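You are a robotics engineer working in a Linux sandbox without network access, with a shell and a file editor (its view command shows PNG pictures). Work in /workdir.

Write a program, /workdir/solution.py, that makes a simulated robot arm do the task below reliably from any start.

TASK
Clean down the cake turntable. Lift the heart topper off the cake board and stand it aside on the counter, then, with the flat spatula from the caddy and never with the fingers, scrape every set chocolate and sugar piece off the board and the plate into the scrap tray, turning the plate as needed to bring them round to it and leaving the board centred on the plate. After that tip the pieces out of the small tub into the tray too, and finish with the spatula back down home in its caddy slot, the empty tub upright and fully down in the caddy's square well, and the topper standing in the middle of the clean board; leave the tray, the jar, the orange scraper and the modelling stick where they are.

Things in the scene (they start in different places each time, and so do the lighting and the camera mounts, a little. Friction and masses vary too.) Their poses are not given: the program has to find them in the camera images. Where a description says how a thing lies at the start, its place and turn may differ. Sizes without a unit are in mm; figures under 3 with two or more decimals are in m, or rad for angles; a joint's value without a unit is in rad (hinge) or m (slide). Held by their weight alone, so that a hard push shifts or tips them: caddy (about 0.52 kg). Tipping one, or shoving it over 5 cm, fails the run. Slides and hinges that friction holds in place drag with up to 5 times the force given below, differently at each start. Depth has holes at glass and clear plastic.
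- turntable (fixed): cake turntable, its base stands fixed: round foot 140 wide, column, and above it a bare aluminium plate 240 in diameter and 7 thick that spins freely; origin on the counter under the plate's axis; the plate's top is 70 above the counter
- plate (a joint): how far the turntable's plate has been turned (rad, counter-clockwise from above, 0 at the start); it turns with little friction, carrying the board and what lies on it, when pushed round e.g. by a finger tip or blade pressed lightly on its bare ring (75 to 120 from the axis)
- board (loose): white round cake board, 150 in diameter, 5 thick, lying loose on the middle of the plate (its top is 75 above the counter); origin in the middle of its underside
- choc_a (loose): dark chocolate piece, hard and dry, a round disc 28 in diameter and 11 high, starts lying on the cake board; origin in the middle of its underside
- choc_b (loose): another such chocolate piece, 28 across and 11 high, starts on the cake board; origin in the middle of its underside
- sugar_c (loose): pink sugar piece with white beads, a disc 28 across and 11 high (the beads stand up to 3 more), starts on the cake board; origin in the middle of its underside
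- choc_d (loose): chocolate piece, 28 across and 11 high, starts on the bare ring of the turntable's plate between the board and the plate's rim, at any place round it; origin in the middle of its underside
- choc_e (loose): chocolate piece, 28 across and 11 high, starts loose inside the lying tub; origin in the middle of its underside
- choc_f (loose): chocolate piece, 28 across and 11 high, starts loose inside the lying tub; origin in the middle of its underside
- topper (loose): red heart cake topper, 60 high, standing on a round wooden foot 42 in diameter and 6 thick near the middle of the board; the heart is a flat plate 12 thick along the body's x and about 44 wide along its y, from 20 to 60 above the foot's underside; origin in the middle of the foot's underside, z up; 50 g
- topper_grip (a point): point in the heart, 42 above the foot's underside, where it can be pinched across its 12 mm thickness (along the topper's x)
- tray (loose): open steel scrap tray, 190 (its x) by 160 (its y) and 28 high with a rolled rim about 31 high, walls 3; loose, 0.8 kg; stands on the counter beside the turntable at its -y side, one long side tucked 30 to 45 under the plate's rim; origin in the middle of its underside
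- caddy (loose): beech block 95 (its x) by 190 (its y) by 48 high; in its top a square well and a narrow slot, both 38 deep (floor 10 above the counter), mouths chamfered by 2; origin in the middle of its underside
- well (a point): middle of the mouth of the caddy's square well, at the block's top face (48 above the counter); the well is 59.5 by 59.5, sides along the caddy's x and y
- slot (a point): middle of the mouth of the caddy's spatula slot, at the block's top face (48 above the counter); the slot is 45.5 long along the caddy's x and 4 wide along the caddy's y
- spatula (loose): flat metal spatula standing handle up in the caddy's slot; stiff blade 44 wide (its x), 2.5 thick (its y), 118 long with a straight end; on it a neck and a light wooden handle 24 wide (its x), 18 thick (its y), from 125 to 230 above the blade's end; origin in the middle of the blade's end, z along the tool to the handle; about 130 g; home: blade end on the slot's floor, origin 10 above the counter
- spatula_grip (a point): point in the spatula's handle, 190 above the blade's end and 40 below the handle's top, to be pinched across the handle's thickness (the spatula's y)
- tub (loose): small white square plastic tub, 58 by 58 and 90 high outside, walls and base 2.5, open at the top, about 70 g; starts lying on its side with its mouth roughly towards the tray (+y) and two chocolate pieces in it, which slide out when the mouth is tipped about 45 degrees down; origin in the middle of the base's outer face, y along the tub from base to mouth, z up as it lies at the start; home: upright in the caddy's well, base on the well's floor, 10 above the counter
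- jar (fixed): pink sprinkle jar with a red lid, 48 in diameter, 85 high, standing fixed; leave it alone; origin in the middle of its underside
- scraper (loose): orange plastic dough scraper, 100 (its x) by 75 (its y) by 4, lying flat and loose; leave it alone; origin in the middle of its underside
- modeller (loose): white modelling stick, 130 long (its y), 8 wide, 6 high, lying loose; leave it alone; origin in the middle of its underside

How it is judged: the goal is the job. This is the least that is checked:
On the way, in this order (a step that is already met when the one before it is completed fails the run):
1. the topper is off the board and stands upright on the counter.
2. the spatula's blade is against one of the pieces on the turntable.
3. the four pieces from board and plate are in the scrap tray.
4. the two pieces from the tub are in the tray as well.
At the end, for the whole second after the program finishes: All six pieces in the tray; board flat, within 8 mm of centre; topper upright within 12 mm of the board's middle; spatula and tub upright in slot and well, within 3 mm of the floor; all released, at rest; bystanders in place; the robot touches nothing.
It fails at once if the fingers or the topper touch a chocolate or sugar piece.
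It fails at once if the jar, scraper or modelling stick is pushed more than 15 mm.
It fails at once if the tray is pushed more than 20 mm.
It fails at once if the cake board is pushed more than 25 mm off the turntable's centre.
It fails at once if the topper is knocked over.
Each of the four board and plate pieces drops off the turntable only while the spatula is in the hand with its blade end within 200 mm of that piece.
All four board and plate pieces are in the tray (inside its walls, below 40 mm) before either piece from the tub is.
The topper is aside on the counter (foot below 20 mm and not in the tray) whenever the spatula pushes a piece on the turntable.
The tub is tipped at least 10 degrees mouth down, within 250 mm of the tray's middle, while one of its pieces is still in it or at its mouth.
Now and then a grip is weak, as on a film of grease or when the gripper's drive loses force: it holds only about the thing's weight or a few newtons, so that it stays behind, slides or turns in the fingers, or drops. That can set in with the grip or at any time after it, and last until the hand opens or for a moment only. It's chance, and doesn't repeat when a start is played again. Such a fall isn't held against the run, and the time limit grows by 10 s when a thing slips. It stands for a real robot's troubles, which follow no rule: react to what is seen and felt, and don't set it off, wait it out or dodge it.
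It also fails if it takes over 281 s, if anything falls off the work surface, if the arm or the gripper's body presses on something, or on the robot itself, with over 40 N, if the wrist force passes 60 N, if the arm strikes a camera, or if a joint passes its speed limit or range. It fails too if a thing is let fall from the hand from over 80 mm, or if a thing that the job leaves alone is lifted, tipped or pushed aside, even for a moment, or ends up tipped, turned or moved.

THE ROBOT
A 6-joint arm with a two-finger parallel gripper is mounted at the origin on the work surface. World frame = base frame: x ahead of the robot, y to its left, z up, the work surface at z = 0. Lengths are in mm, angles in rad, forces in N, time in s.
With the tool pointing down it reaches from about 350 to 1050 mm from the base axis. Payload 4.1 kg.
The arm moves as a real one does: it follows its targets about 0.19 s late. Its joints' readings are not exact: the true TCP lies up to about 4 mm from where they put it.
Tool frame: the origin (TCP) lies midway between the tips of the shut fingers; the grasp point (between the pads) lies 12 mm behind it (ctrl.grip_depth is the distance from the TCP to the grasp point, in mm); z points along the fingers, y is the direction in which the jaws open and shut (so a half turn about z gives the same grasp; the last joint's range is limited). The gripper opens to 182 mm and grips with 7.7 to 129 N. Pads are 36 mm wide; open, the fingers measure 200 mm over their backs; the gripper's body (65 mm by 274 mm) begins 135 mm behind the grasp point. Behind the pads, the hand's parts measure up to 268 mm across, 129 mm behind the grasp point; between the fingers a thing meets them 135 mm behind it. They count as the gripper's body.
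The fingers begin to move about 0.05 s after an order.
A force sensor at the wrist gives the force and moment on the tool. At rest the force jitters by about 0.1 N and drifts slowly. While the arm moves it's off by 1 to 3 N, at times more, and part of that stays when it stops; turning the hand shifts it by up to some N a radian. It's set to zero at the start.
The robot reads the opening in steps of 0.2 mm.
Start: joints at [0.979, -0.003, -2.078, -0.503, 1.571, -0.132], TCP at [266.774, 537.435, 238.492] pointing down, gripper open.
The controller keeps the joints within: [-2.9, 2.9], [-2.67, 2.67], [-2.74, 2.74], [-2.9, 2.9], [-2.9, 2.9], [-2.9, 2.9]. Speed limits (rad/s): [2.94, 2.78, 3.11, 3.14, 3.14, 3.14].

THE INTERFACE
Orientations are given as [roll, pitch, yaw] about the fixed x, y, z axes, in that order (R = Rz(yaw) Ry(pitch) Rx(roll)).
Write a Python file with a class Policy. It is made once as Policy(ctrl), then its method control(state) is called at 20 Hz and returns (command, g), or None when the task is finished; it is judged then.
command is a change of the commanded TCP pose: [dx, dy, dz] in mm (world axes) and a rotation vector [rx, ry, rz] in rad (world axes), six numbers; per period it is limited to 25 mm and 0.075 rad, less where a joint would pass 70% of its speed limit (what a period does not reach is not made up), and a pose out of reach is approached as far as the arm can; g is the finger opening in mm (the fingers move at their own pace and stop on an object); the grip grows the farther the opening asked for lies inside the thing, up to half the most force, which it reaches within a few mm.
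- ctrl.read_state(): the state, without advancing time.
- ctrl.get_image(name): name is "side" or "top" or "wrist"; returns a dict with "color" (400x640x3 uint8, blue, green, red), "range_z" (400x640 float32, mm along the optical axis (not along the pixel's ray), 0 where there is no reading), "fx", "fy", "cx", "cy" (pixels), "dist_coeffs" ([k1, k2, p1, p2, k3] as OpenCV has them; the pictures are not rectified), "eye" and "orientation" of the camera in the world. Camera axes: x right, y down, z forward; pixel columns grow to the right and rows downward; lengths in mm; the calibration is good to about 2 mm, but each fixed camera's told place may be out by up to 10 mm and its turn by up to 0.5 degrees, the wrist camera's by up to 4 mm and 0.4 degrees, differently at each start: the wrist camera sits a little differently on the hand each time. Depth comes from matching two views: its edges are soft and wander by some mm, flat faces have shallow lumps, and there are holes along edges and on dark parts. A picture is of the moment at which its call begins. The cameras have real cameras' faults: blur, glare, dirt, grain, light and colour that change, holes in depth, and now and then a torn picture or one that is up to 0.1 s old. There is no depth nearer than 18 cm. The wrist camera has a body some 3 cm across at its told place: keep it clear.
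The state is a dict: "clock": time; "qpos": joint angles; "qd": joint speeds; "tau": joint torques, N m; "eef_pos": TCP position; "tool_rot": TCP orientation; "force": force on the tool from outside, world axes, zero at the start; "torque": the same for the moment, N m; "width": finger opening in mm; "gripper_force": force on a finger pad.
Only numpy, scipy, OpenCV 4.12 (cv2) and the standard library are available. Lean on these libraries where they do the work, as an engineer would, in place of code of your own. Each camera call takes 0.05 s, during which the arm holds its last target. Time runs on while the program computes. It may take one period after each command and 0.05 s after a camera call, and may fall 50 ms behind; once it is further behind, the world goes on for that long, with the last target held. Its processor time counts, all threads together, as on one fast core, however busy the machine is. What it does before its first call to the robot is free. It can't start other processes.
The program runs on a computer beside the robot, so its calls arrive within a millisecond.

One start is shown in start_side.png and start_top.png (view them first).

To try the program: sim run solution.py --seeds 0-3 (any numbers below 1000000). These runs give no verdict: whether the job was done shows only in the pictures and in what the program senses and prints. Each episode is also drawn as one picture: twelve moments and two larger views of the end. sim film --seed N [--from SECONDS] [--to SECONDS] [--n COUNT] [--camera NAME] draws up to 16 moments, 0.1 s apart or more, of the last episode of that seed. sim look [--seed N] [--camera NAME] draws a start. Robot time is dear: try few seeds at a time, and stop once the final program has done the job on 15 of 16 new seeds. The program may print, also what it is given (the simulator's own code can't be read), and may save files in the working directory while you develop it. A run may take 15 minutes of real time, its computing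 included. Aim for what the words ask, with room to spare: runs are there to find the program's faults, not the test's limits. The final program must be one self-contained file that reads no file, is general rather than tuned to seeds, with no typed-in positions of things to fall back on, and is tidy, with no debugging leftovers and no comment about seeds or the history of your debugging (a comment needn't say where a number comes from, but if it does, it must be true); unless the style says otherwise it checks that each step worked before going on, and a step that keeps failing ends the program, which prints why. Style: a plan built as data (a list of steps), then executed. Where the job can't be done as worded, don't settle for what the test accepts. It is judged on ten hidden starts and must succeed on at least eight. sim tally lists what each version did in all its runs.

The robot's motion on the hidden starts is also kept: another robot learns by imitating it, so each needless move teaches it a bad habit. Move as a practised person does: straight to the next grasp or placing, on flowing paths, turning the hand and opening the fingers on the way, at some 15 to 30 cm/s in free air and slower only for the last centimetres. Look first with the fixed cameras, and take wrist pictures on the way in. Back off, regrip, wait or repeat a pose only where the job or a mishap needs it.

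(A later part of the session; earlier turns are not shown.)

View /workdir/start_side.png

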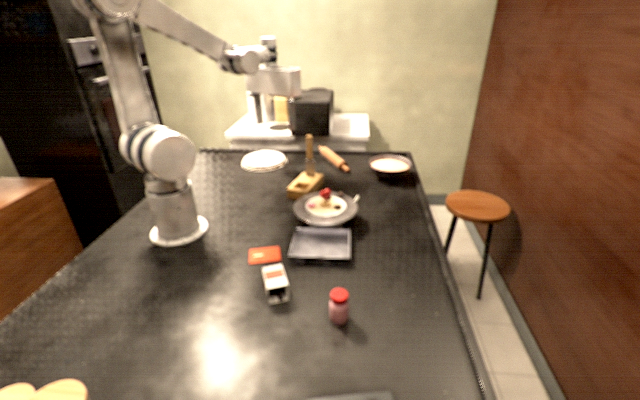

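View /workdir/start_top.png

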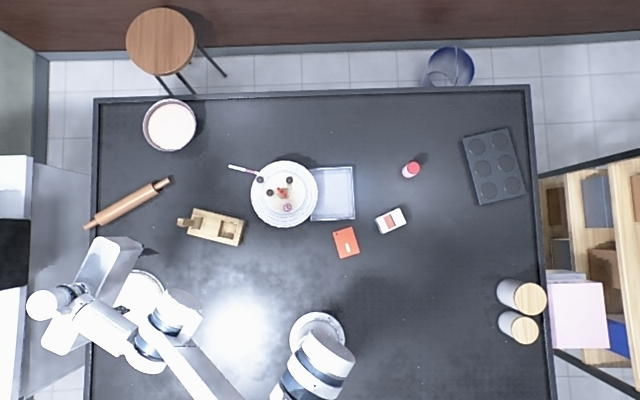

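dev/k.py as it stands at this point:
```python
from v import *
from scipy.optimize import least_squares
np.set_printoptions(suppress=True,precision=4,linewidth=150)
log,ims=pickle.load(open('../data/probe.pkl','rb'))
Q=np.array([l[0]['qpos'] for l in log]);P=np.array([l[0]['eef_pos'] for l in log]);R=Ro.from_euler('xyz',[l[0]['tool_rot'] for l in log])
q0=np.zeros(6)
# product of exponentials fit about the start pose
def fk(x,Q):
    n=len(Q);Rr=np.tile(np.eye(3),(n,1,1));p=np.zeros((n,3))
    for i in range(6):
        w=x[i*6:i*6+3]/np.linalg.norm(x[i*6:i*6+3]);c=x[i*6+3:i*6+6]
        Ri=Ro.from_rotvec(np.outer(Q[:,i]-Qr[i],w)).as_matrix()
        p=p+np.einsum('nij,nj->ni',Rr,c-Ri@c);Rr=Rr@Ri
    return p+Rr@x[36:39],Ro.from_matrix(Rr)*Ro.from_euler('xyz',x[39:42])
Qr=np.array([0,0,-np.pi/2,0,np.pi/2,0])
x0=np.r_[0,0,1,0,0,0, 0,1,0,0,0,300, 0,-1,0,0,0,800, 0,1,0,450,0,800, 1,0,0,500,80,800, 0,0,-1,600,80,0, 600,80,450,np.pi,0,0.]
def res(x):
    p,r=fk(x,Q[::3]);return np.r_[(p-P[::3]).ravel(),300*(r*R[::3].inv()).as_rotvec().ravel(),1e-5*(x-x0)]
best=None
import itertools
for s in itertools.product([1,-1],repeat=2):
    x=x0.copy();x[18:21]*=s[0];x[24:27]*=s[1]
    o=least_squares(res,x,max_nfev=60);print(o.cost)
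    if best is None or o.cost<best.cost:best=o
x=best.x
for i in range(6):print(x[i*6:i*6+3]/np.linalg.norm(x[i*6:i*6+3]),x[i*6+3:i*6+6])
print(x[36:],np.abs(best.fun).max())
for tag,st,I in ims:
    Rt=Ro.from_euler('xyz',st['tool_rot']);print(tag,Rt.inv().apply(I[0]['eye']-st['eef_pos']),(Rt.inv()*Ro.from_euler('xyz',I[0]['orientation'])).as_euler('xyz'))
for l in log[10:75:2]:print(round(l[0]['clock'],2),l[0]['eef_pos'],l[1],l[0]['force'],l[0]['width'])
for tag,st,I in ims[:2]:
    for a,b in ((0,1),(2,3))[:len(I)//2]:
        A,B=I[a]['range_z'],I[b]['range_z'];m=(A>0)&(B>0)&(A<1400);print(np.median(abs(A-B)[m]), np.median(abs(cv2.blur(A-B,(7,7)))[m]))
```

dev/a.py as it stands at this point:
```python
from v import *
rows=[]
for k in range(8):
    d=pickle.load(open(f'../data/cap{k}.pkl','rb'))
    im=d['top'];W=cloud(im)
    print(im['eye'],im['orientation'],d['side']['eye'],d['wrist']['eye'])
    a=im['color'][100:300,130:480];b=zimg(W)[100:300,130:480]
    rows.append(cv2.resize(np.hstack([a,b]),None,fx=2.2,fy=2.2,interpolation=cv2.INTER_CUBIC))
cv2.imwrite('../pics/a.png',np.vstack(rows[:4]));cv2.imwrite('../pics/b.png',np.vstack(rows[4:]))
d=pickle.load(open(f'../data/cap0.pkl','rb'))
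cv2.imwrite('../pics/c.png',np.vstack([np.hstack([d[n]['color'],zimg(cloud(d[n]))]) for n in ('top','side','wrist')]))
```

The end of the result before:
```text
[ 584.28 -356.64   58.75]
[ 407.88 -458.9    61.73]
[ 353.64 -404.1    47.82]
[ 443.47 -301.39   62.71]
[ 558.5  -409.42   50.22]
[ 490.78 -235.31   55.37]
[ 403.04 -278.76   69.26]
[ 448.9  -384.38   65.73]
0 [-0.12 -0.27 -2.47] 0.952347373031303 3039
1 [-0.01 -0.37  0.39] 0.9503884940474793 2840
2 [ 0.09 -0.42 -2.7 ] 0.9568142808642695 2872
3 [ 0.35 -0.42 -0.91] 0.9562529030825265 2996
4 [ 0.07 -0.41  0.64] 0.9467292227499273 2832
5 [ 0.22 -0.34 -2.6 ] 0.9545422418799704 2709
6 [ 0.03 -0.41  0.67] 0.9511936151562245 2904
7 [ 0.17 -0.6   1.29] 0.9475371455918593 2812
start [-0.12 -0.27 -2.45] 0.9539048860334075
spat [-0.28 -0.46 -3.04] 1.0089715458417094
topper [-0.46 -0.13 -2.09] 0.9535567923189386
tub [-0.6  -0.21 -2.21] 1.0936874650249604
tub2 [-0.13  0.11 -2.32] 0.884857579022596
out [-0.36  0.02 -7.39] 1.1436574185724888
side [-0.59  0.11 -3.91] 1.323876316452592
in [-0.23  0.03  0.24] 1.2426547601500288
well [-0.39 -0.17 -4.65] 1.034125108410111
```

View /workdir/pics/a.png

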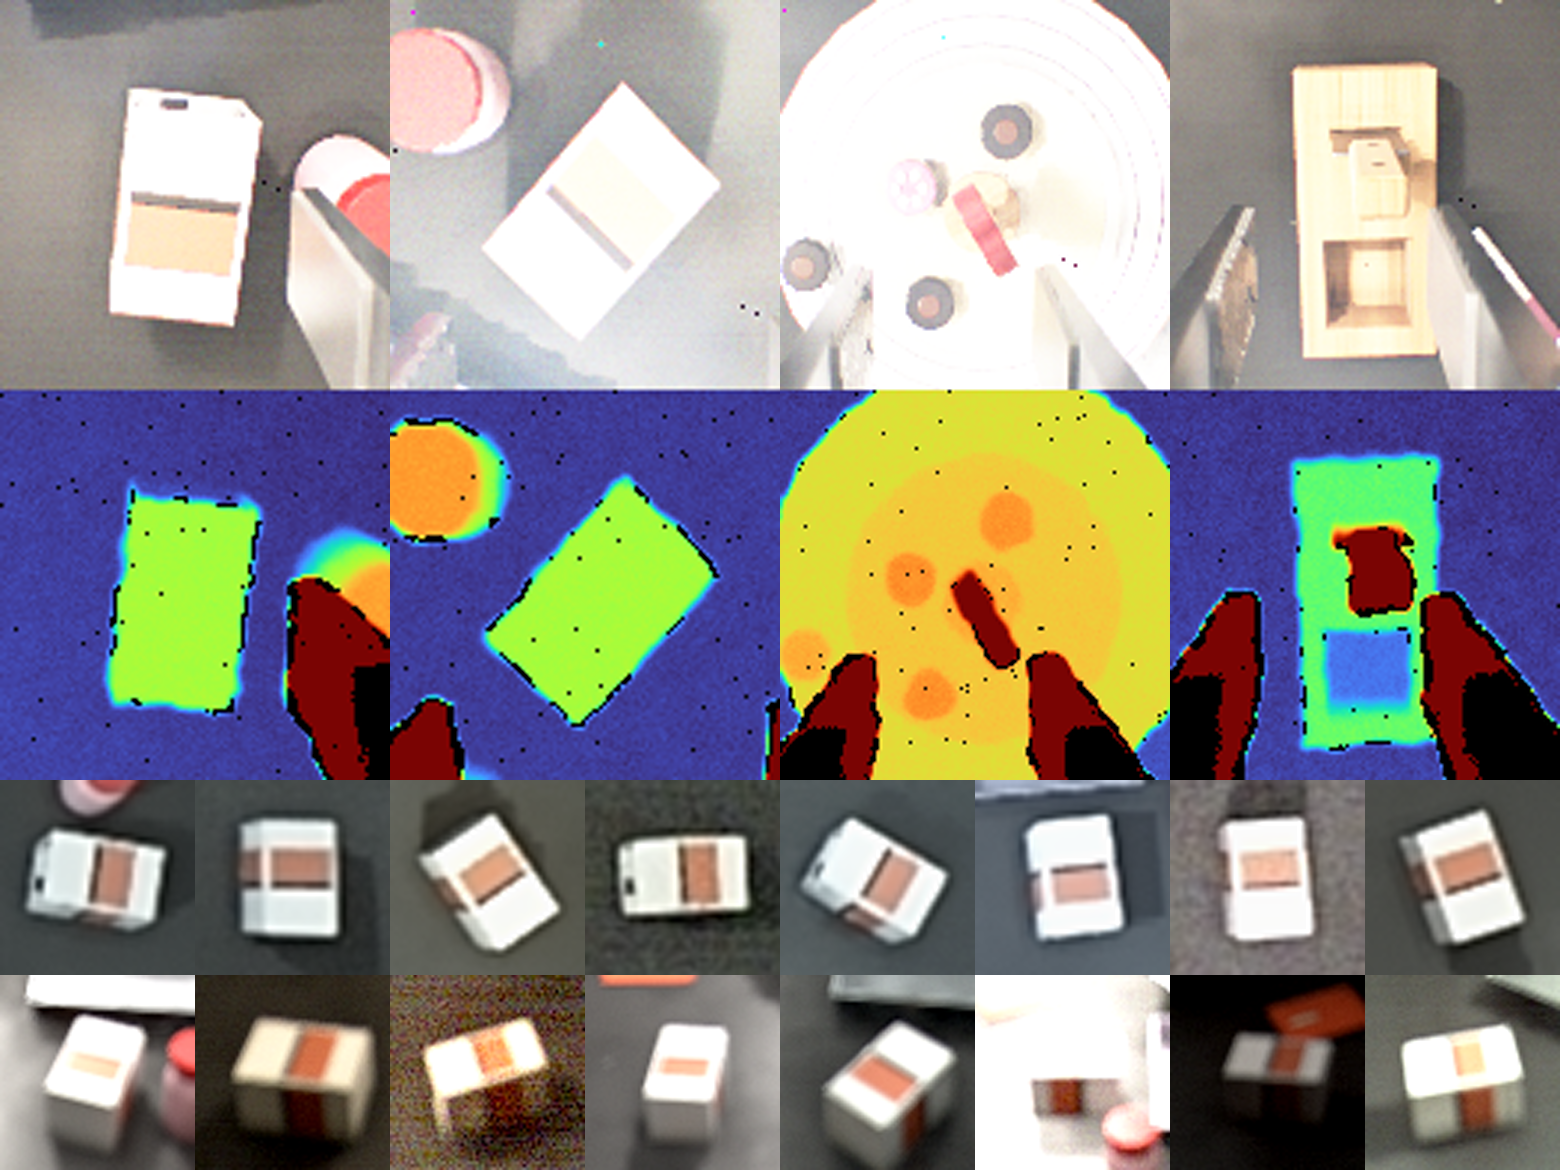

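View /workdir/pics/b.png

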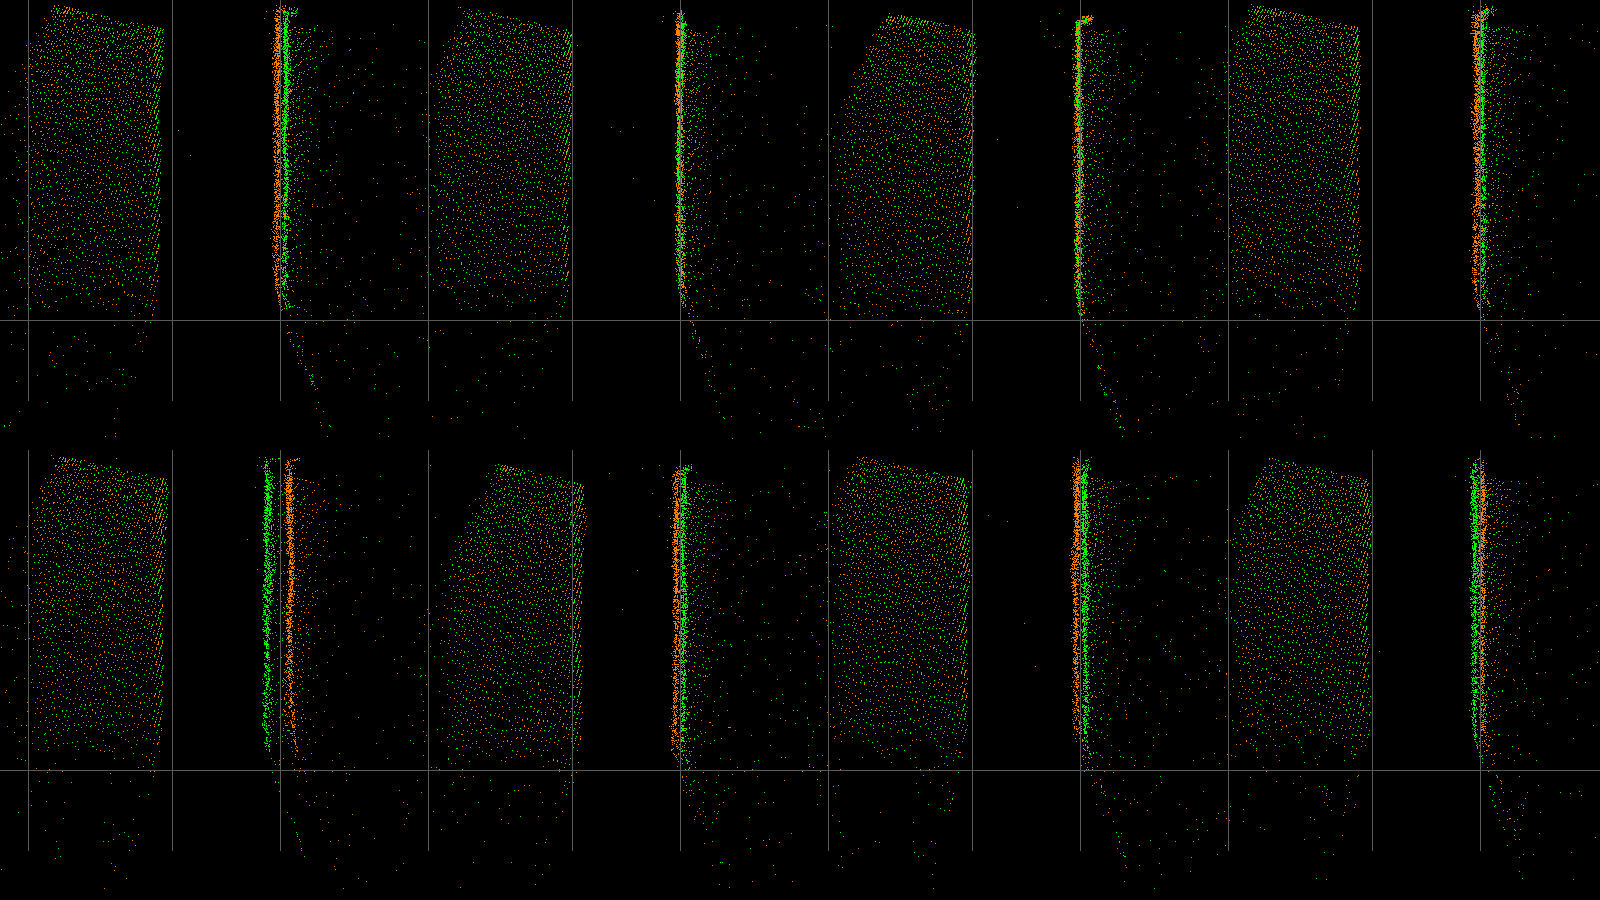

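```bash
cd /workdir/dev; cat > p1_head.py <<'E'
"""Clean down the cake turntable.

The job is the list PLAN at the end of this file. Policy executes it step by step. Every step is a
generator that yields one arm command per period and raises Failed if its check does not hold.
Lengths are in mm, angles in rad, forces in N, time in s.
"""
from collections import namedtuple
from itertools import product

import cv2
import numpy as np
from scipy import ndimage
from scipy.optimize import least_squares
from scipy.spatial.transform import Rotation

# ---------------------------------------------------------------------------- the things' sizes

PLATE_R, PLATE_Z = 120.0, 70.0
BOARD_R, BOARD_Z = 75.0, 75.0
PIECE_R, PIECE_H = 14.0, 11.0
TRAY_HALF, TRAY_REACH = np.array([95.0, 80.0]), 163.0   # reach: from the plate's axis to its middle
TOPPER_H, TOPPER_GRIP, HEART_THICK = 60.0, 42.0, 12.0
SPATULA_LEN, SPATULA_GRIP, HANDLE_THICK, BLADE_HALF = 230.0, 190.0, 18.0, 22.0
TUB_SIDE, TUB_LEN, TUB_GRIP = 58.0, 90.0, 70.0
CADDY_Z, FLOOR_Z = 48.0, 10.0
WELL_Y, SLOT_Y = -45.0, 55.0                            # along the caddy's y, from its middle

# A box (lowest and highest corner) with a hollow that opens at its +z face.
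Shell = namedtuple("Shell", "low high hollow_low hollow_high")
CADDY = Shell((-47.5, -95, 0), (47.5, 95, CADDY_Z),
              (-29.75, WELL_Y - 29.75, FLOOR_Z), (29.75, WELL_Y + 29.75, CADDY_Z + 1))
TUB = Shell((-29, -29, 0), (29, 29, TUB_LEN), (-26.5, -26.5, 2.5), (26.5, 26.5, TUB_LEN + 1))

UP = np.array([0.0, 0.0, 1.0])


class Failed(Exception):
    """A step's check did not hold."""


class Slipped(Failed):
    """The thing in the hand is no longer held as it was gripped."""


# ---------------------------------------------------------------------------- geometry

def wrap(angle, period=2 * np.pi):
    return (angle + period / 2) % period - period / 2


def heading(angle):
    return np.stack([np.cos(angle), np.sin(angle)], -1)


def bearing(vector):
    return np.arctan2(vector[1], vector[0])


def turn2(angle):
    return np.array([[np.cos(angle), -np.sin(angle)], [np.sin(angle), np.cos(angle)]])


def frame(origin=(0, 0, 0), rotvec=(0, 0, 0)):
    result = np.eye(4)
    result[:3, :3] = Rotation.from_rotvec(rotvec).as_matrix()
    result[:3, 3] = origin
    return result


def apply(transform, points):
    return np.asarray(points) @ transform[:3, :3].T + transform[:3, 3]


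def lattice(*axes):
    return np.stack(np.meshgrid(*axes, indexing="ij"), -1).reshape(-1, len(axes))


# A pose is [x, y, z, yaw, tilt_x, tilt_y]: the hand points down, is turned by yaw and then tilted
# about a level axis. Yaw is not wrapped, so that it also tells how far the last joint is wound.

def down(xy, z, yaw):
    return np.array([xy[0], xy[1], z, yaw, 0.0, 0.0])


def shifted(pose, offset):
    return pose + np.r_[offset, 0.0, 0.0, 0.0]


def rotation(poses):
    poses = np.asarray(poses)
    zero = np.zeros_like(poses[..., 3])
    return (Rotation.from_rotvec(np.stack([poses[..., 4], poses[..., 5], zero], -1))
            * Rotation.from_euler("xyz", np.stack([zero + np.pi, zero, poses[..., 3]], -1)))


def frame_of(pose):
    return frame(pose[:3], rotation(pose).as_rotvec())


def pose_of(tool, near_yaw):
    axis = np.cross(-UP, tool[:3, 2])
    sine = np.linalg.norm(axis)
    tilt = axis * np.arctan2(sine, -tool[2, 2]) / max(sine, 1e-9)
    yaw = bearing(Rotation.from_rotvec(-tilt).apply(tool[:3, 0]))
    return np.r_[tool[:3, 3], near_yaw + wrap(yaw - near_yaw), tilt[:2]]


# ---------------------------------------------------------------------------- the arm's kinematics

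# Link lengths, fitted to the arm's joint and TCP readings.
SHOULDER_Z, UPPER_ARM, FOREARM, WRIST_LINK, SIDE_OFFSET, HAND = 311.58, 448.26, 426.54, 222.74, 78.7, 315.54
JOINT_SPEED = np.array([2.94, 2.78, 3.11, 3.14, 3.14, 3.14])
# The joint ranges that plans may use: inside the limits, and away from singular postures.
JOINT_LOW = np.array([-2.8, -1.0, -2.68, -2.5, 0.36, -2.86])
JOINT_HIGH = np.array([2.8, 1.7, -0.35, 2.5, 2.78, 2.86])


def joints(poses):
    """Joint angles for each of the poses, in the arm's starting posture."""
    poses = np.atleast_2d(poses)
    tool = rotation(poses).as_matrix()
    along = tool[:, :, 2]
    wrist = poses[:, :3] - HAND * along
    radius = np.sqrt(np.maximum(wrist[:, 0] ** 2 + wrist[:, 1] ** 2 - SIDE_OFFSET ** 2, 1.0))
    q1 = np.arctan2(wrist[:, 1], wrist[:, 0]) - np.arctan2(SIDE_OFFSET, radius)
    pitch = np.arctan2(-np.sum(along[:, :2] * heading(q1), 1), -along[:, 2])
    roll = np.arcsin(np.clip(np.sum(along[:, :2] * heading(q1 + np.pi / 2), 1), -1, 1))
    out, rise = radius - WRIST_LINK * np.cos(pitch), wrist[:, 2] + WRIST_LINK * np.sin(pitch) - SHOULDER_Z
    bend = np.arccos(np.clip((out ** 2 + rise ** 2 - UPPER_ARM ** 2 - FOREARM ** 2)
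                             / (2 * UPPER_ARM * FOREARM), -1, 1))
    q2 = np.arctan2(out, rise) - np.arctan2(FOREARM * np.sin(bend), UPPER_ARM + FOREARM * np.cos(bend))
    flange_x = Rotation.from_euler("ZYX", np.c_[q1, pitch, roll]).inv().apply(tool[:, :, 0])
    wound = q1 - poses[:, 3]
    q6 = wound + wrap(np.arctan2(-flange_x[:, 1], flange_x[:, 0]) - wound)
    return np.c_[q1, q2, -bend, pitch - q2 - bend + np.pi / 2, roll + np.pi / 2, q6]


def reachable(poses):
    q = joints(poses)
    return np.all((q >= JOINT_LOW) & (q <= JOINT_HIGH), 1)


def effort(start, end):
    """How much the joints move between two poses."""
    q = joints([start, end])
    return float(np.abs(q[1] - q[0]) @ [1.0, 1.0, 1.0, 0.7, 0.7, 0.6])


E
cat > p2_see.py <<'E'
# ---------------------------------------------------------------------------- pictures

WRIST_ROWS = 258        # below this row the wrist camera sees only the gripper's body


class View:
    """A picture as points in the world, levelled on the counter.

    `height` is each pixel's height above the counter (nan without depth), `counter` the counter's z.
    """
    _rays = {}

    def __init__(self, name, images, pivot=None, correction=(0, 0, 0)):
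        image = images[-1]
        rows = WRIST_ROWS if name == "wrist" else None
        self.camera = np.array([[image["fx"], 0, image["cx"]], [0, image["fy"], image["cy"]], [0, 0, 1]])
        self.distortion = np.asarray(image["dist_coeffs"], float)
        if name not in self._rays:
            shape = image["range_z"][:rows].shape
            pixels = lattice(np.arange(shape[0]), np.arange(shape[1]))[:, None, ::-1].astype(np.float32)
            flat = cv2.undistortPoints(pixels, self.camera, self.distortion).reshape(*shape, 2)
            self._rays[name] = np.dstack([flat, np.ones(shape, np.float32)])
        self.rays = self._rays[name]
        self.color = np.mean([i["color"][:rows] for i in images], 0, dtype=np.float32)
        depths = np.array([i["range_z"][:rows] for i in images])
        count = (depths > 0).sum(0, dtype=np.float32)
        self.depth = np.where(count > 0, depths.sum(0) / np.maximum(count, 1), np.nan)
        self.told = frame(np.add(image["eye"], correction),
                          Rotation.from_euler("xyz", image["orientation"]).as_rotvec())
        self.pose = self.told
        self._level(self.told[:3, 3] if pivot is None else pivot)
        self.points = cv2.transform(self.rays * self.depth[..., None], self.pose[:3])
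        self.height = self.points[..., 2] - np.float32(self.counter)

    def _level(self, pivot):
        """Turn the picture about the pivot so that the counter is level."""
        points = apply(self.pose, (self.rays[::5, ::5] * self.depth[::5, ::5, None]).reshape(-1, 3))
        points = points[(np.abs(points[:, 2]) < 30) & (np.hypot(*(points - pivot)[:, :2].T) < 700)]
        if len(points) < 200:
            raise Failed("the camera does not see the counter")
        basis = np.c_[points[:, :2] - pivot[:2], np.ones(len(points))]
        plane = np.array([0, 0, np.median(points[:, 2])])
        for band in (12, 7, 4, 3):
            near = np.abs(basis @ plane - points[:, 2]) < band
            plane = np.linalg.lstsq(basis[near], points[near, 2], rcond=None)[0]
        self.pose = frame(pivot, (-plane[1], plane[0], 0)) @ frame(-pivot) @ self.pose
        self.counter = plane[2]

    def pixels(self, points):
        local = apply(np.linalg.inv(self.pose), points)
        flat = local[..., :2] / np.maximum(local[..., 2:], 1)
        r2 = np.sum(flat ** 2, -1, keepdims=True)
        flat = flat * (1 + self.distortion[0] * r2 + self.distortion[1] * r2 ** 2)
        return flat * self.camera.diagonal()[:2] + self.camera[:2, 2]

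    def sample(self, image, xy, height):
        """The image's values where the places xy (rows, columns, 2) at this height appear."""
        points = np.dstack([xy, np.full(xy.shape[:2], height + self.counter)])
        return cv2.remap(image, self.pixels(points).astype(np.float32), None, cv2.INTER_NEAREST,
                         borderValue=(np.nan,) * 3)

    def cloud(self, xy, radius, low, high):
        """The points between two heights near a place, with z as height above the counter."""
        band = (self.height > low) & (self.height < high)
        points = self.points[band] - [0, 0, self.counter]
        return points[np.hypot(*(points[:, :2] - xy).T) < radius]


class Relief:
    """Heights above the counter on a grid."""
    CELL, SHAPE = 5.0, (230, 380)

    def __init__(self, points):
        self.origin = np.array([-100.0, -950.0])
        cells = np.rint((points[:, :2] - self.origin) / self.CELL).astype(int)
        inside = np.all((cells >= 0) & (cells < self.SHAPE), 1)
        flat, size = np.ravel_multi_index(cells[inside].T, self.SHAPE), np.prod(self.SHAPE)
        count = np.bincount(flat, minlength=size)
        mean = np.bincount(flat, points[inside, 2], size) / np.maximum(count, 1)
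        self.grid = np.where(count > 0, mean, np.nan).reshape(self.SHAPE).astype(np.float32)

    def places(self):
        return lattice(*map(np.arange, self.SHAPE)).reshape(*self.SHAPE, 2) * self.CELL + self.origin

    def at(self, xy, grid=None):
        cells = ((xy - self.origin) / self.CELL + 0.5).astype(np.int32)
        grid = self.grid if grid is None else grid
        return grid[np.clip(cells[..., 0], 0, self.SHAPE[0] - 1), np.clip(cells[..., 1], 0, self.SHAPE[1] - 1)]

    def blobs(self, low, areas):
        """Middles of the patches higher than `low` whose area lies in the given range."""
        _, _, stats, middles = cv2.connectedComponentsWithStats((self.grid > low).astype(np.uint8))
        area = stats[1:, cv2.CC_STAT_AREA] * self.CELL ** 2
        return middles[1:, ::-1][(area > areas[0]) & (area < areas[1])] * self.CELL + self.origin

    def misfit(self, template, placings):
        """For each placing (x, y, yaw), the mean capped difference from the template's heights."""
        placings = np.float32(placings)
        cos, sin = np.cos(placings[:, 2:]), np.sin(placings[:, 2:])
        x, y, height = np.float32(template).T
        xy = np.dstack([placings[:, :1] + cos * x - sin * y, placings[:, 1:2] + sin * x + cos * y])
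        return np.nan_to_num(np.minimum(np.abs(self.at(xy) - height), 25), nan=12).mean(1)

    def match(self, template, placings):
        """The best placing of the template, refined from the best of those given, and its misfit."""
        if not len(placings):
            return None, np.inf
        best = placings[np.argmin(self.misfit(template, placings))]
        steps = lattice(*[np.arange(-2, 3)] * 3)
        for size in ((4, 4, 0.06), (2, 2, 0.025)):
            placings = best + steps * size
            misfit = self.misfit(template, placings)
            best = placings[np.argsort(misfit)[:5]].mean(0)
        return best, misfit.min()


def outline(half_x, half_y, height, spacing=12.0):
    """Template points along a rectangle."""
    xs = np.linspace(-half_x, half_x, int(2 * half_x / spacing) + 2)
    ys = np.linspace(-half_y, half_y, int(2 * half_y / spacing) + 2)[1:-1]
    return np.vstack([lattice(xs, [-half_y, half_y], [height]), lattice([-half_x, half_x], ys, [height])])


def hoop(radius, height, count=36):
    return np.c_[radius * heading(np.arange(count) * 2 * np.pi / count), np.full(count, height)]


TURNTABLE_SHAPE = np.vstack([hoop(60, BOARD_Z), hoop(100, PLATE_Z), hoop(113, PLATE_Z), hoop(130, 0)])
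CADDY_SHAPE = np.vstack([outline(41, 88, CADDY_Z, 16), outline(57, 104, 0, 20),
                         outline(16, 16, FLOOR_Z, 8) + [0, WELL_Y, 0]])
LYING_TUB_SHAPE = np.vstack([outline(39, 23, TUB_SIDE), outline(22, 8, TUB_SIDE), outline(53, 37, 0)])
TRAY_SHAPE = np.vstack([outline(94, 79, 22, 6), outline(78, 63, 2), outline(108, 93, 0)])
TRAY_SHAPE = TRAY_SHAPE[TRAY_SHAPE[:, 1] < 30]      # its +y side lies under the plate


def placings_near(middles, span, yaws):
    offsets = np.arange(-span, span + 1, 8.0)
    return np.reshape([lattice(x + offsets, y + offsets, yaws) for x, y in middles], (-1, 3))


def find(relief, name, template, placings, tolerance):
    best, misfit = relief.match(template, placings)
    if misfit > tolerance:
        raise Failed(f"the {name} is not to be seen")
    return best


def find_tray(relief, axis):
    """The tray as (x, y, yaw), its y pointing at the turntable's axis."""
    around = np.arange(0, 2 * np.pi, 0.04)
    return find(relief, "tray", TRAY_SHAPE, np.c_[axis + TRAY_REACH * heading(around), around + np.pi / 2], 11)


def find_disc(view, guess, radius, top, drop):
    """Middle of a round edge at height `top` beyond which the surface falls by `drop` or more."""
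    middle = np.array(guess, float)
    spokes = heading(np.arange(90) * np.pi / 45)
    for span in (26, 12):
        radii = radius + np.arange(-span, span + 0.5)
        height = view.sample(view.height, middle + spokes[:, None] * radii[:, None], top)
        level = np.clip((height - top) / drop + 1, 0, 1)
        clear = ~np.any(height > top + 5, 1) & (np.isnan(height).mean(1) < 0.25)
        level = np.nan_to_num(level, nan=0.5)
        clear &= (level[:, :5].mean(1) > 0.7) & (level[:, -5:].mean(1) < 0.3)
        if clear.sum() < 20:
            raise Failed("too little of the turntable is in view")
        edge = middle + spokes[clear] * (radii[0] - 0.5 + level[clear].sum(1))[:, None]
        middle = least_squares(lambda c: np.hypot(*(edge - c).T) - radius, middle, loss="soft_l1").x
    return middle


def surface_height(view, middle, radii, nominal):
    """Height of the ring-shaped surface between two radii."""
    xy = middle + heading(np.arange(72) * np.pi / 36)[:, None] * np.linspace(*radii, 6)[:, None]
    height = view.sample(view.height, xy, nominal)
    height = height[np.abs(height - nominal) < 6]
    if len(height) < 60:
        raise Failed("too little of the turntable is in view")
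    return float(np.median(height))


def find_pieces(view, axis, board):
    """Middles of the pieces on plate and board. A dark spot without depth counts as chocolate."""
    cell, steps = 2.0, np.arange(-124, 125, 2.0)
    xy = axis + lattice(steps, steps).reshape(len(steps), len(steps), 2)
    ground = surface_height(view, axis, (85, 112), PLATE_Z)
    height = view.sample(view.height, xy, ground + 12)
    gray = view.sample(view.color, xy, ground + 12).mean(2)
    rise = height - ground - (BOARD_Z - PLATE_Z) * (np.linalg.norm(xy - board, axis=2) < BOARD_R)
    gap = np.isnan(height)
    patches, _ = ndimage.label(gap)
    hidden = np.isin(patches, patches[ndimage.binary_dilation(rise > 30, iterations=2) & gap]) | (rise > 22)
    dark = gap & (gray < 0.6 * np.nanmedian(gray))
    solid = ((rise > 4.5) | dark) & ~ndimage.binary_dilation(hidden)
    disc = cv2.getStructuringElement(cv2.MORPH_ELLIPSE, (15, 15)).astype(np.float32)
    cover = cv2.filter2D(solid.astype(np.float32), -1, disc / disc.sum(), borderType=cv2.BORDER_CONSTANT)
    pieces = []
    while cover.max() > 0.45:
        peak = xy[np.unravel_index(np.argmax(cover), cover.shape)]
        distance = np.linalg.norm(xy - peak, axis=2)
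        pieces.append(xy[solid & (distance < PIECE_R + cell)].mean(0))
        cover[distance < 1.7 * PIECE_R] = 0
    return pieces


def find_heart(view, guess, foot, reach):
    """The standing topper's middle and the direction of its width, from the top of the heart."""
    points = view.cloud(guess, reach, foot + 0.55 * TOPPER_H, foot + TOPPER_H + 8)
    if len(points) < 12:
        raise Failed("the topper is not standing where it should")
    points = points[points[:, 2] > np.percentile(points[:, 2], 90) - 14, :2]
    points = points[np.hypot(*(points - np.median(points, 0)).T) < 28]
    axes = np.linalg.svd(points - points.mean(0), full_matrices=False)[2]
    return np.percentile(points @ axes.T, [4, 96], axis=0).mean(0) @ axes, bearing(axes[0])


def lying_tub(placing, counter):
    """The tub's frame (origin in its base, z to the mouth, x up) as it lies at (x, y, mouth's bearing)."""
    mouth = np.r_[heading(placing[2]), 0]
    result = frame(np.r_[placing[:2], counter + TUB_SIDE / 2] - mouth * TUB_LEN / 2)
    result[:3, :3] = np.c_[UP, np.cross(mouth, UP), mouth]
    return result


def label_contrast(view, placing):
    """Positive if the tub's mouth is where the placing says: its label is on the half nearer the base."""
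    across = np.arange(-12, 13, 4.0)
    blue = [np.nanmedian(view.sample(view.color, (placing[:2] + lattice(side * np.arange(10, 25, 2.0), across)
                                                  @ turn2(placing[2]).T)[None], TUB_SIDE)[..., 0])
            for side in (1, -1)]
    return (blue[0] - blue[1]) / (blue[0] + blue[1] + 1)


def box_depths(origin, inverse_rays, low, high):
    """Depths at which rays enter and leave a box."""
    a, b = ((np.float32(corner - origin))[:, None, None] * inverse_rays for corner in (low, high))
    return np.minimum(a, b).max(0), np.maximum(a, b).min(0)


def draw_shell(shell, camera, rays, background):
    """The depth picture of a shell, seen from `camera` (a frame given in the shell's)."""
    inverse = 1 / (np.tensordot(np.float32(camera[:3, :3]), rays, 1) + np.float32(1e-9))
    enter, leave = box_depths(camera[:3, 3], inverse, shell.low, shell.high)
    hollow_enter, hollow_leave = box_depths(camera[:3, 3], inverse, shell.hollow_low, shell.hollow_high)
    depth = np.where((hollow_enter <= enter) & (hollow_leave > enter), hollow_leave, enter)
    return cv2.GaussianBlur(np.where(enter < leave, depth, background), (0, 0), 1.0)


def fit_shell(view, shell, guess, freedoms):
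    """Move a shell until its drawn depth matches the picture's.

    `freedoms` are the indices of the shell's own shifts (0..2) and turns (3..5) that may change.
    Returns its frame and the share of its pixels that agree with the picture.
    """
    corners = lattice(*zip(shell.low, shell.high))
    middle = corners.mean(0)
    seen = view.pixels(apply(guess, corners))
    (u0, v0), (u1, v1) = np.maximum(seen.min(0) - 8, 0).astype(int), (seen.max(0) + 9).astype(int)
    depth = view.depth[v0:max(v1, 0), u0:max(u1, 0)]
    if np.isfinite(depth).sum() < 200:
        return guess, 0.0
    rays = np.ascontiguousarray(view.rays[v0:v1, u0:u1].transpose(2, 0, 1))
    descent = np.maximum(-np.tensordot(view.pose[2, :3], rays, 1), 0.1)
    background = np.float32((view.pose[2, 3] - view.counter) / descent)
    units = np.eye(6)[list(freedoms)] * [1, 1, 1, 0.02, 0.02, 0.02]

    def moved(pose, change):
        return pose @ frame(middle + change[:3], change[3:]) @ frame(-middle)

    def drawn(pose):
        return draw_shell(shell, np.linalg.inv(pose) @ view.pose, rays, background)

    pose = guess
    for softness in (6, 4, 2.5, 1.5, 1.5, 1.5):
        model = drawn(pose)
        slopes = np.array([drawn(moved(pose, unit)) - drawn(moved(pose, -unit)) for unit in units]) / 2
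        spread = np.hypot(0.8, np.hypot(*np.gradient(model)))
        error = np.nan_to_num((depth - model) / spread, nan=1e4)
        weight = 1 / (1 + (error / softness) ** 2)
        basis = (slopes * weight / spread).reshape(len(units), -1)
        change = np.linalg.solve(basis @ basis.T + np.eye(len(units)), basis @ (error * weight).ravel())
        pose = moved(pose, change @ units)
    covered = model < background - 5
    return pose, float(np.mean(np.abs(error[covered]) < 3)) if covered.any() else 0.0


E
cat > t1.py <<'E'
exec(open('p1_head.py').read()+open('p2_see.py').read())
import pickle,time
np.set_printoptions(suppress=True,precision=2,linewidth=170)
log,ims=pickle.load(open('../data/probe.pkl','rb'))
err=0
for l in log[::10]:
    st=l[0];p=pose_of(frame(st['eef_pos'],Rotation.from_euler('xyz',st['tool_rot']).as_rotvec()),st['qpos'][0]-st['qpos'][5]);err=max(err,abs(joints(p)[0]-st['qpos']).max())
print('ik',err)
for k in range(8):
    d=pickle.load(open(f'../data/cap{k}.pkl','rb'));t=time.time()
    v=View('top',[d['top']]);r=Relief(v.cloud((400,0),1200,-30,260))
    tt,m1=r.match(TURNTABLE_SHAPE,placings_near(r.blobs(45,(30000,70000)),16,[0.]))
    c,m2=r.match(CADDY_SHAPE,placings_near(r.blobs(33,(8000,30000)),24,np.arange(0,6.28,.17)))
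    tb,m3=r.match(LYING_TUB_SHAPE,placings_near(r.blobs(40,(3000,10000)),24,np.arange(0,3.14,.2)))
    tr=find_tray(r,tt[:2]);m4=r.misfit(TRAY_SHAPE,tr[None])
    print(k,round(v.counter,1),tt,m1,'cad',c,m2,'tub',tb,m3,round(label_contrast(v,tb),2),'tray',tr,m4,find_heart(v,tt[:2],75,50),round(time.time()-t,2))
D={t:(st,I) for t,st,I in ims}
for i in range(2):
    st,I=D['topper'];t=time.time();v=View('wrist',[I[i]],st['eef_pos']);t1=time.time()
    a=find_disc(v,(580,0),120,70,45);z=surface_height(v,a,(85,112),70);b=find_disc(v,a,75,z+5,5)
    print(v.counter,a,z,b,surface_height(v,a,(30,68),75),find_heart(v,a,75,50),np.array(find_pieces(v,a,b))-a,t1-t,time.time()-t)
    print(find_tray(Relief(v.cloud(a,320,-20,60)),a))
    for tag in('spat','topper'):
        st,I=D[tag];v=View('wrist',[I[i]],st['eef_pos']);t=time.time()
        c,q=fit_shell(v,CADDY,frame((590,340,v.counter),(0,0,-.09)),(0,1,5));print(tag,c[:3,3],bearing(c[:3,0]),q,time.time()-t)
        p=v.cloud(c[:2,3],150,225,250); 
        if len(p):print('  handle',apply(np.linalg.inv(c),np.median(p,0)+[0,0,v.counter]))
        p=apply(np.linalg.inv(c),v.cloud(c[:2,3],150,60,110));p=p[abs(p[:,0])<15]
        if len(p):print('  blade',np.percentile(p[:,1],[10,50,90]))
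        p=apply(np.linalg.inv(c),v.cloud(c[:2,3],150,-20,32));p=p[(abs(p[:,0])<40)&(abs(p[:,1]+45)<42)];print('  well',np.percentile(p[:,:2],[2,98],axis=0).T.ravel())
    for tag in('tub','tub2'):
        st,I=D[tag];v=View('wrist',[I[i]],st['eef_pos']);t=time.time()
        pl,m=Relief(v.cloud((584,-357),150,-20,100)).match(LYING_TUB_SHAPE,placings_near([(584,-357)],16,np.arange(0,3.14,.2)))
        c,q=fit_shell(v,TUB,lying_tub(pl,v.counter),(1,2,3));print(tag,pl,m,apply(c,(0,0,45)),bearing(c[:3,2]),q,label_contrast(v,pl),time.time()-t)
E
OPENBLAS_NUM_THREADS=1 python3 t1.py
```

```text
ik 1.7763568394002505e-15
0 1.5 [587.8   -6.77   0.01] 5.2928967 cad [591.53 331.18  -0.08] 5.1460423 tub [ 587.1  -367.41    1.47] 6.5236607 0.13 tray [ 610.54 -170.85    6.33] [4.91] (array([587.94,  -1.75]), np.float64(-2.2347226786268815)) 0.56
1 9.3 [512.39  46.69   0.02] 6.1197133 cad [512.2  340.32   6.03] 5.9382997 tub [ 410.37 -453.08    0.04] 6.7055492 -0.35 tray [ 541.59 -116.42    6.43] [5.32] (array([505.54,  47.66]), np.float64(-2.07433453429484)) 0.16
2 -10.7 [537.56 140.58  -0.01] 5.1869755 cad [444.62 454.15  -0.03] 4.6394577 tub [ 351.4  -411.63    0.6 ] 6.1568265 -0.31 tray [610.51 -18.37   6.72] [5.85] (array([535.79, 135.85]), np.float64(2.9090167341890965)) 0.13
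3 2.6 [578.32  16.19   0.01] 5.5162883 cad [376.51 290.5    6.12] 5.3740606 tub [ 446.89 -312.41    1.61] 5.9796233 0.27 tray [ 652.07 -137.55    6.62] [5.93] (array([584.07,   4.38]), np.float64(3.039444519751474)) 0.09
4 -4.1 [596.92 -61.09  -0.02] 5.7153406 cad [478.24 281.22   5.97] 5.4710293 tub [ 562.42 -424.9     1.09] 6.168933 0.26 tray [ 594.96 -227.69    6.31] [5.56] (array([593.83, -54.38]), np.float64(-2.1941509018262244)) 0.09
5 -7.5 [664.18 -42.54   0.02] 4.9332175 cad [444.17 208.78   6.12] 5.377161 tub [ 497.6  -242.28    0.04] 5.902237 0.21 tray [ 667.53 -217.35    6.35] [5.46] (array([658.11, -41.18]), np.float64(-1.3623324097652145)) 0.1
6 7.8 [583.94 -20.1   -0.  ] 5.7952332 cad [520.04 252.21   6.1 ] 4.9183373 tub [ 402.44 -272.55    0.01] 5.601596 -0.19 tray [ 604.28 -182.17    6.44] [5.63] (array([579.56, -25.54]), np.float64(-1.4730403038274154)) 0.09
7 6.9 [622.12 -45.92   0.04] 5.7104363 cad [465.49 301.68   0.03] 5.861725 tub [ 445.56 -389.56    0.3 ] 5.6452813 -0.33 tray [ 559.86 -207.7     5.86] [5.56] (array([608.42, -47.56]), np.float64(-2.4624786379273047)) 0.11
-2.094875266746349 [576.6   -9.77] 70.38395690917969 [577.96  -9.38] 75.7483901977539 (array([579.04,  -6.9 ]), np.float64(-2.0856549473028005)) [[ 44.1   10.96]
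 [-53.09   4.4 ]
 [ -5.28  41.73]
 [-66.58  73.81]
 [ 13.83  -3.6 ]] 0.030867338180541992 0.07428884506225586
[ 601.75 -181.05    6.28]
spat [583.8  329.63  -3.1 ] -0.09923496951600991 0.6313559322033898 0.020139217376708984
  handle [ -1.24  53.34 240.68]
  blade [ 1.76 48.95 51.91]
  well [-29.58  30.2  -83.99 -31.57]
topper [581.16 329.95  -2.09] -0.10115583002404616 0.6693210393964795 0.048423051834106445
  blade [48.13 49.59 51.17]
  well [-32.35  23.76 -65.96 -20.41]
tub [ 584.8  -371.4     1.39] 3.13107 [ 582.45 -366.91   26.79] 1.380962395721295 0.9555837563451777 0.13178295 0.02746891975402832
tub2 [ 576.8  -358.6     1.38] 2.9921978 [ 579.67 -361.08   26.66] 1.3898746256951902 0.9533881707794751 0.022 0.04371023178100586
-2.0873730319092183 [576.58  -9.92] 70.41231536865234 [577.62  -9.44] 75.77155303955078 (array([579.61,  -6.55]), np.float64(-2.080123210259317)) [[ 44.18  11.1 ]
 [-52.71   4.28]
 [ -5.38  42.38]
 [-66.23  73.81]
 [ 13.14  -5.19]] 0.010941028594970703 0.059853553771972656
[ 600.53 -182.4     6.33]
spat [583.73 330.55  -3.09] -0.10283415266079148 0.6220452848967405 0.027448177337646484
  handle [ -1.13  52.54 240.51]
  blade [-2.82 48.15 50.94]
  well [-29.17  30.42 -84.79 -34.63]
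topper [581.3  330.39  -2.09] -0.09848755469334101 0.6600587371512482 0.06842970848083496
  blade [47.7  49.05 50.37]
  well [-32.89  22.9  -67.42 -20.48]
tub [ 584.4  -371.4     1.38] 3.4781723 [ 582.43 -366.96   26.75] 1.3768190220998224 0.9640287769784173 0.12928177 0.04504680633544922
tub2 [ 576.4  -360.2     1.35] 3.3276408 [ 579.55 -361.19   26.65] 1.3833584227376852 0.9631805718762241 0.024048096 0.04944038391113281
```

```bash
cd /workdir/dev; cat > t2.py <<'E'
exec(open('p1_head.py').read()+open('p2_see.py').read())
import pickle,time
np.set_printoptions(suppress=True,precision=2,linewidth=170)
log,ims=pickle.load(open('../data/probe.pkl','rb'))
D={t:(st,I) for t,st,I in ims}
for w in (-48,-50,-52,-54,-56,-58):
    S=Shell((-47.5, -95, 0), (47.5, 95, CADDY_Z),(-29.75, w - 29.75, FLOOR_Z), (29.75, w + 29.75, CADDY_Z + 1));o=[]
    for tag in('start','spat','topper'):
        st,I=D[tag];v=View('wrist',I[:2],st['eef_pos'])
        c,q=fit_shell(v,S,frame((584,332,v.counter),(0,0,-.09)),(0,1,5));o+=[q,apply(c,(0,w,0))[1]]
    print(w,np.array(o)*[100,1,100,1,100,1])
for k in range(8):
    d=pickle.load(open(f'../data/cap{k}.pkl','rb'));st=d['st'];v=View('wrist',[d['wrist']],st['eef_pos'])
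    T=frame(st['eef_pos'],Rotation.from_euler('xyz',st['tool_rot']).as_rotvec())
    p=apply(np.linalg.inv(T)@v.told,(v.rays*v.depth[...,None]).reshape(-1,3));p=p[(p[:,2]>-68)&(p[:,2]<-35)&(abs(p[:,0])<30)&(abs(abs(p[:,1])-91)<12)]
    print(k,[ (round(np.median(p[p[:,1]*s>0,1]),2),round(np.percentile(p[p[:,1]*s>0,0],95),2)) for s in(1,-1)])
    r=Relief(View('top',[d['top']]).cloud((400,0),1200,-30,260));c,m2=r.match(CADDY_SHAPE,placings_near(r.blobs(33,(8000,30000)),24,np.arange(0,6.28,.17)))
    c,m=Relief(v.cloud(c[:2],200,-20,100)).match(CADDY_SHAPE,placings_near([c[:2]],16,[c[2]]))
    o=[]
    for w in (-50,-52,-54,-56):
        S=Shell((-47.5, -95, 0), (47.5, 95, CADDY_Z),(-29.75, w - 29.75, FLOOR_Z), (29.75, w + 29.75, CADDY_Z + 1))
        C,q=fit_shell(v,S,frame((*c[:2],v.counter),(0,0,c[2])),(0,1,5));o.append(q*100)
    p=apply(np.linalg.inv(C),v.cloud(C[:2,3],150,60,110));p=p[abs(p[:,0])<15]
    print('   ',m,np.array(o),np.percentile(p[:,1],[10,50,90]) if len(p) else '')
E
OPENBLAS_NUM_THREADS=1 python3 t2.py
```

```text
-48 [ 84.63 275.25  76.45 275.25  89.15 277.6 ]
-50 [ 83.99 273.61  74.83 275.15  87.75 277.8 ]
-52 [ 83.75 273.12  73.23 275.2   82.04 278.2 ]
-54 [ 80.58 274.02  72.32 275.06  80.68 278.2 ]
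-56 [ 78.65 273.3   71.5  274.73  79.65 278.12]
-58 [ 77.52 271.33  70.67 273.96  79.14 276.7 ]
0 [(np.float64(92.53), np.float64(14.88)), (np.float64(-90.53), np.float64(14.18))]
    5.711031 [83.15 81.77 79.21 77.58] [45.74 55.46 56.53]
1 [(np.float64(91.21), np.float64(17.3)), (np.float64(-91.01), np.float64(17.29))]
    7.5702624 [65.08 64.63 64.22 63.72] [41.64 56.46 57.21]
2 [(np.float64(91.0), np.float64(18.31)), (np.float64(-90.77), np.float64(17.5))]
    5.6763115 [64.94 64.11 63.58 63.1 ] [48.58 56.43 57.76]
3 [(np.float64(91.62), np.float64(14.03)), (np.float64(-90.32), np.float64(14.51))]
    10.5487385 [30.89 30.89 30.89 30.89] [56.28 57.3  73.99]
4 [(np.float64(88.06), np.float64(15.81)), (np.float64(-93.7), np.float64(15.19))]
    9.645122 [44.46 44.46 44.46 44.46] [55.26 56.37 57.85]
5 [(np.float64(91.93), np.float64(19.85)), (np.float64(-90.17), np.float64(20.36))]
    11.486618 [1.69 1.69 1.69 1.69] 
6 [(np.float64(92.31), np.float64(16.78)), (np.float64(-90.23), np.float64(16.21))]
    9.571558 [52.51 52.51 52.51 52.51] [54.79 56.25 57.78]
7 [(np.float64(89.83), np.float64(17.15)), (np.float64(-91.62), np.float64(16.7))]
    10.099766 [33.61 33.61 33.61 33.61] [55.22 56.27 57.66]
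```

```bash
cd /workdir/dev; python3 - <<'E'
s=open('p2_see.py').read()
s=s.replace("""    for softness in (6, 4, 2.5, 1.5, 1.5, 1.5):
        model = drawn(pose)
        slopes = np.array([drawn(moved(pose, unit)) - drawn(moved(pose, -unit)) for unit in units]) / 2
        spread = np.hypot(0.8, np.hypot(*np.gradient(model)))
""","""    for softness in (8, 8, 8, 4, 2.5, 1.5, 1.5):
        model = drawn(pose)
        slopes = np.array([drawn(moved(pose, unit)) - drawn(moved(pose, -unit)) for unit in units]) / 2
        spread = np.hypot(softness / 2, np.hypot(*np.gradient(model)))
""")
open('p2_see.py','w').write(s)
E
cat > t2.py <<'E'
exec(open('p1_head.py').read()+open('p2_see.py').read())
import pickle,time
np.set_printoptions(suppress=True,precision=2,linewidth=170)
log,ims=pickle.load(open('../data/probe.pkl','rb'))
D={t:(st,I) for t,st,I in ims}
for w in (-41,-43,-45,-47,-49):
    S=Shell((-47.5, -95, 0), (47.5, 95, CADDY_Z),(-29.75, w - 29.75, FLOOR_Z), (29.75, w + 29.75, CADDY_Z + 1));o=[]
    for tag in('start','spat','topper'):
        st,I=D[tag];v=View('wrist',I[:2],st['eef_pos'])
        c,q=fit_shell(v,S,frame((582,321,v.counter),(0,0,-.09)),(0,1,5));o+=[q,apply(c,(0,w,0))[1]]
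    print(w,np.array(o)*[100,1,100,1,100,1])
for tag in('spat','topper'):
  st,I=D[tag];v=View('wrist',I[:1],st['eef_pos'])
  for x,y,a in((582,321,-.09),(582,327,-.09),(582,333,-.09),(590,315,-.05),(574,321,-.16)):
    c,q=fit_shell(v,CADDY,frame((x,y,v.counter),(0,0,a)),(0,1,5));print(c[:3,3],bearing(c[:3,0])*57.3,q)
E
OPENBLAS_NUM_THREADS=1 python3 t2.py
```

```text
-41 [ 83.76 280.81  75.75 279.16  88.62 281.85]
-43 [ 84.44 278.97  76.36 277.55  89.45 280.07]
-45 [ 84.56 277.46  76.57 276.46  89.56 278.89]
-47 [ 84.64 275.99  76.54 275.35  89.33 277.81]
-49 [ 83.98 274.33  76.04 273.81  88.98 276.5 ]
[582.54 321.27  -3.1 ] -5.056278346036371 0.7491889193910657
[582.57 321.28  -3.1 ] -5.100435834344151 0.749251497005988
[582.56 321.29  -3.1 ] -5.055673573384134 0.7491263105341986
[582.62 321.28  -3.1 ] -5.105721042716825 0.7491889193910657
[582.54 321.25  -3.1 ] -5.17084282988056 0.7495014955134596
[578.05 323.67  -2.09] -5.494463487644308 0.8886762360446571
[578.05 323.67  -2.09] -5.496215035342925 0.8886762360446571
[578.05 323.68  -2.09] -5.496005839192428 0.8886880714437593
[578.08 323.68  -2.09] -5.44090653640779 0.8882628109717202
[578.05 323.67  -2.09] -5.494804434530384 0.8886762360446571
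```

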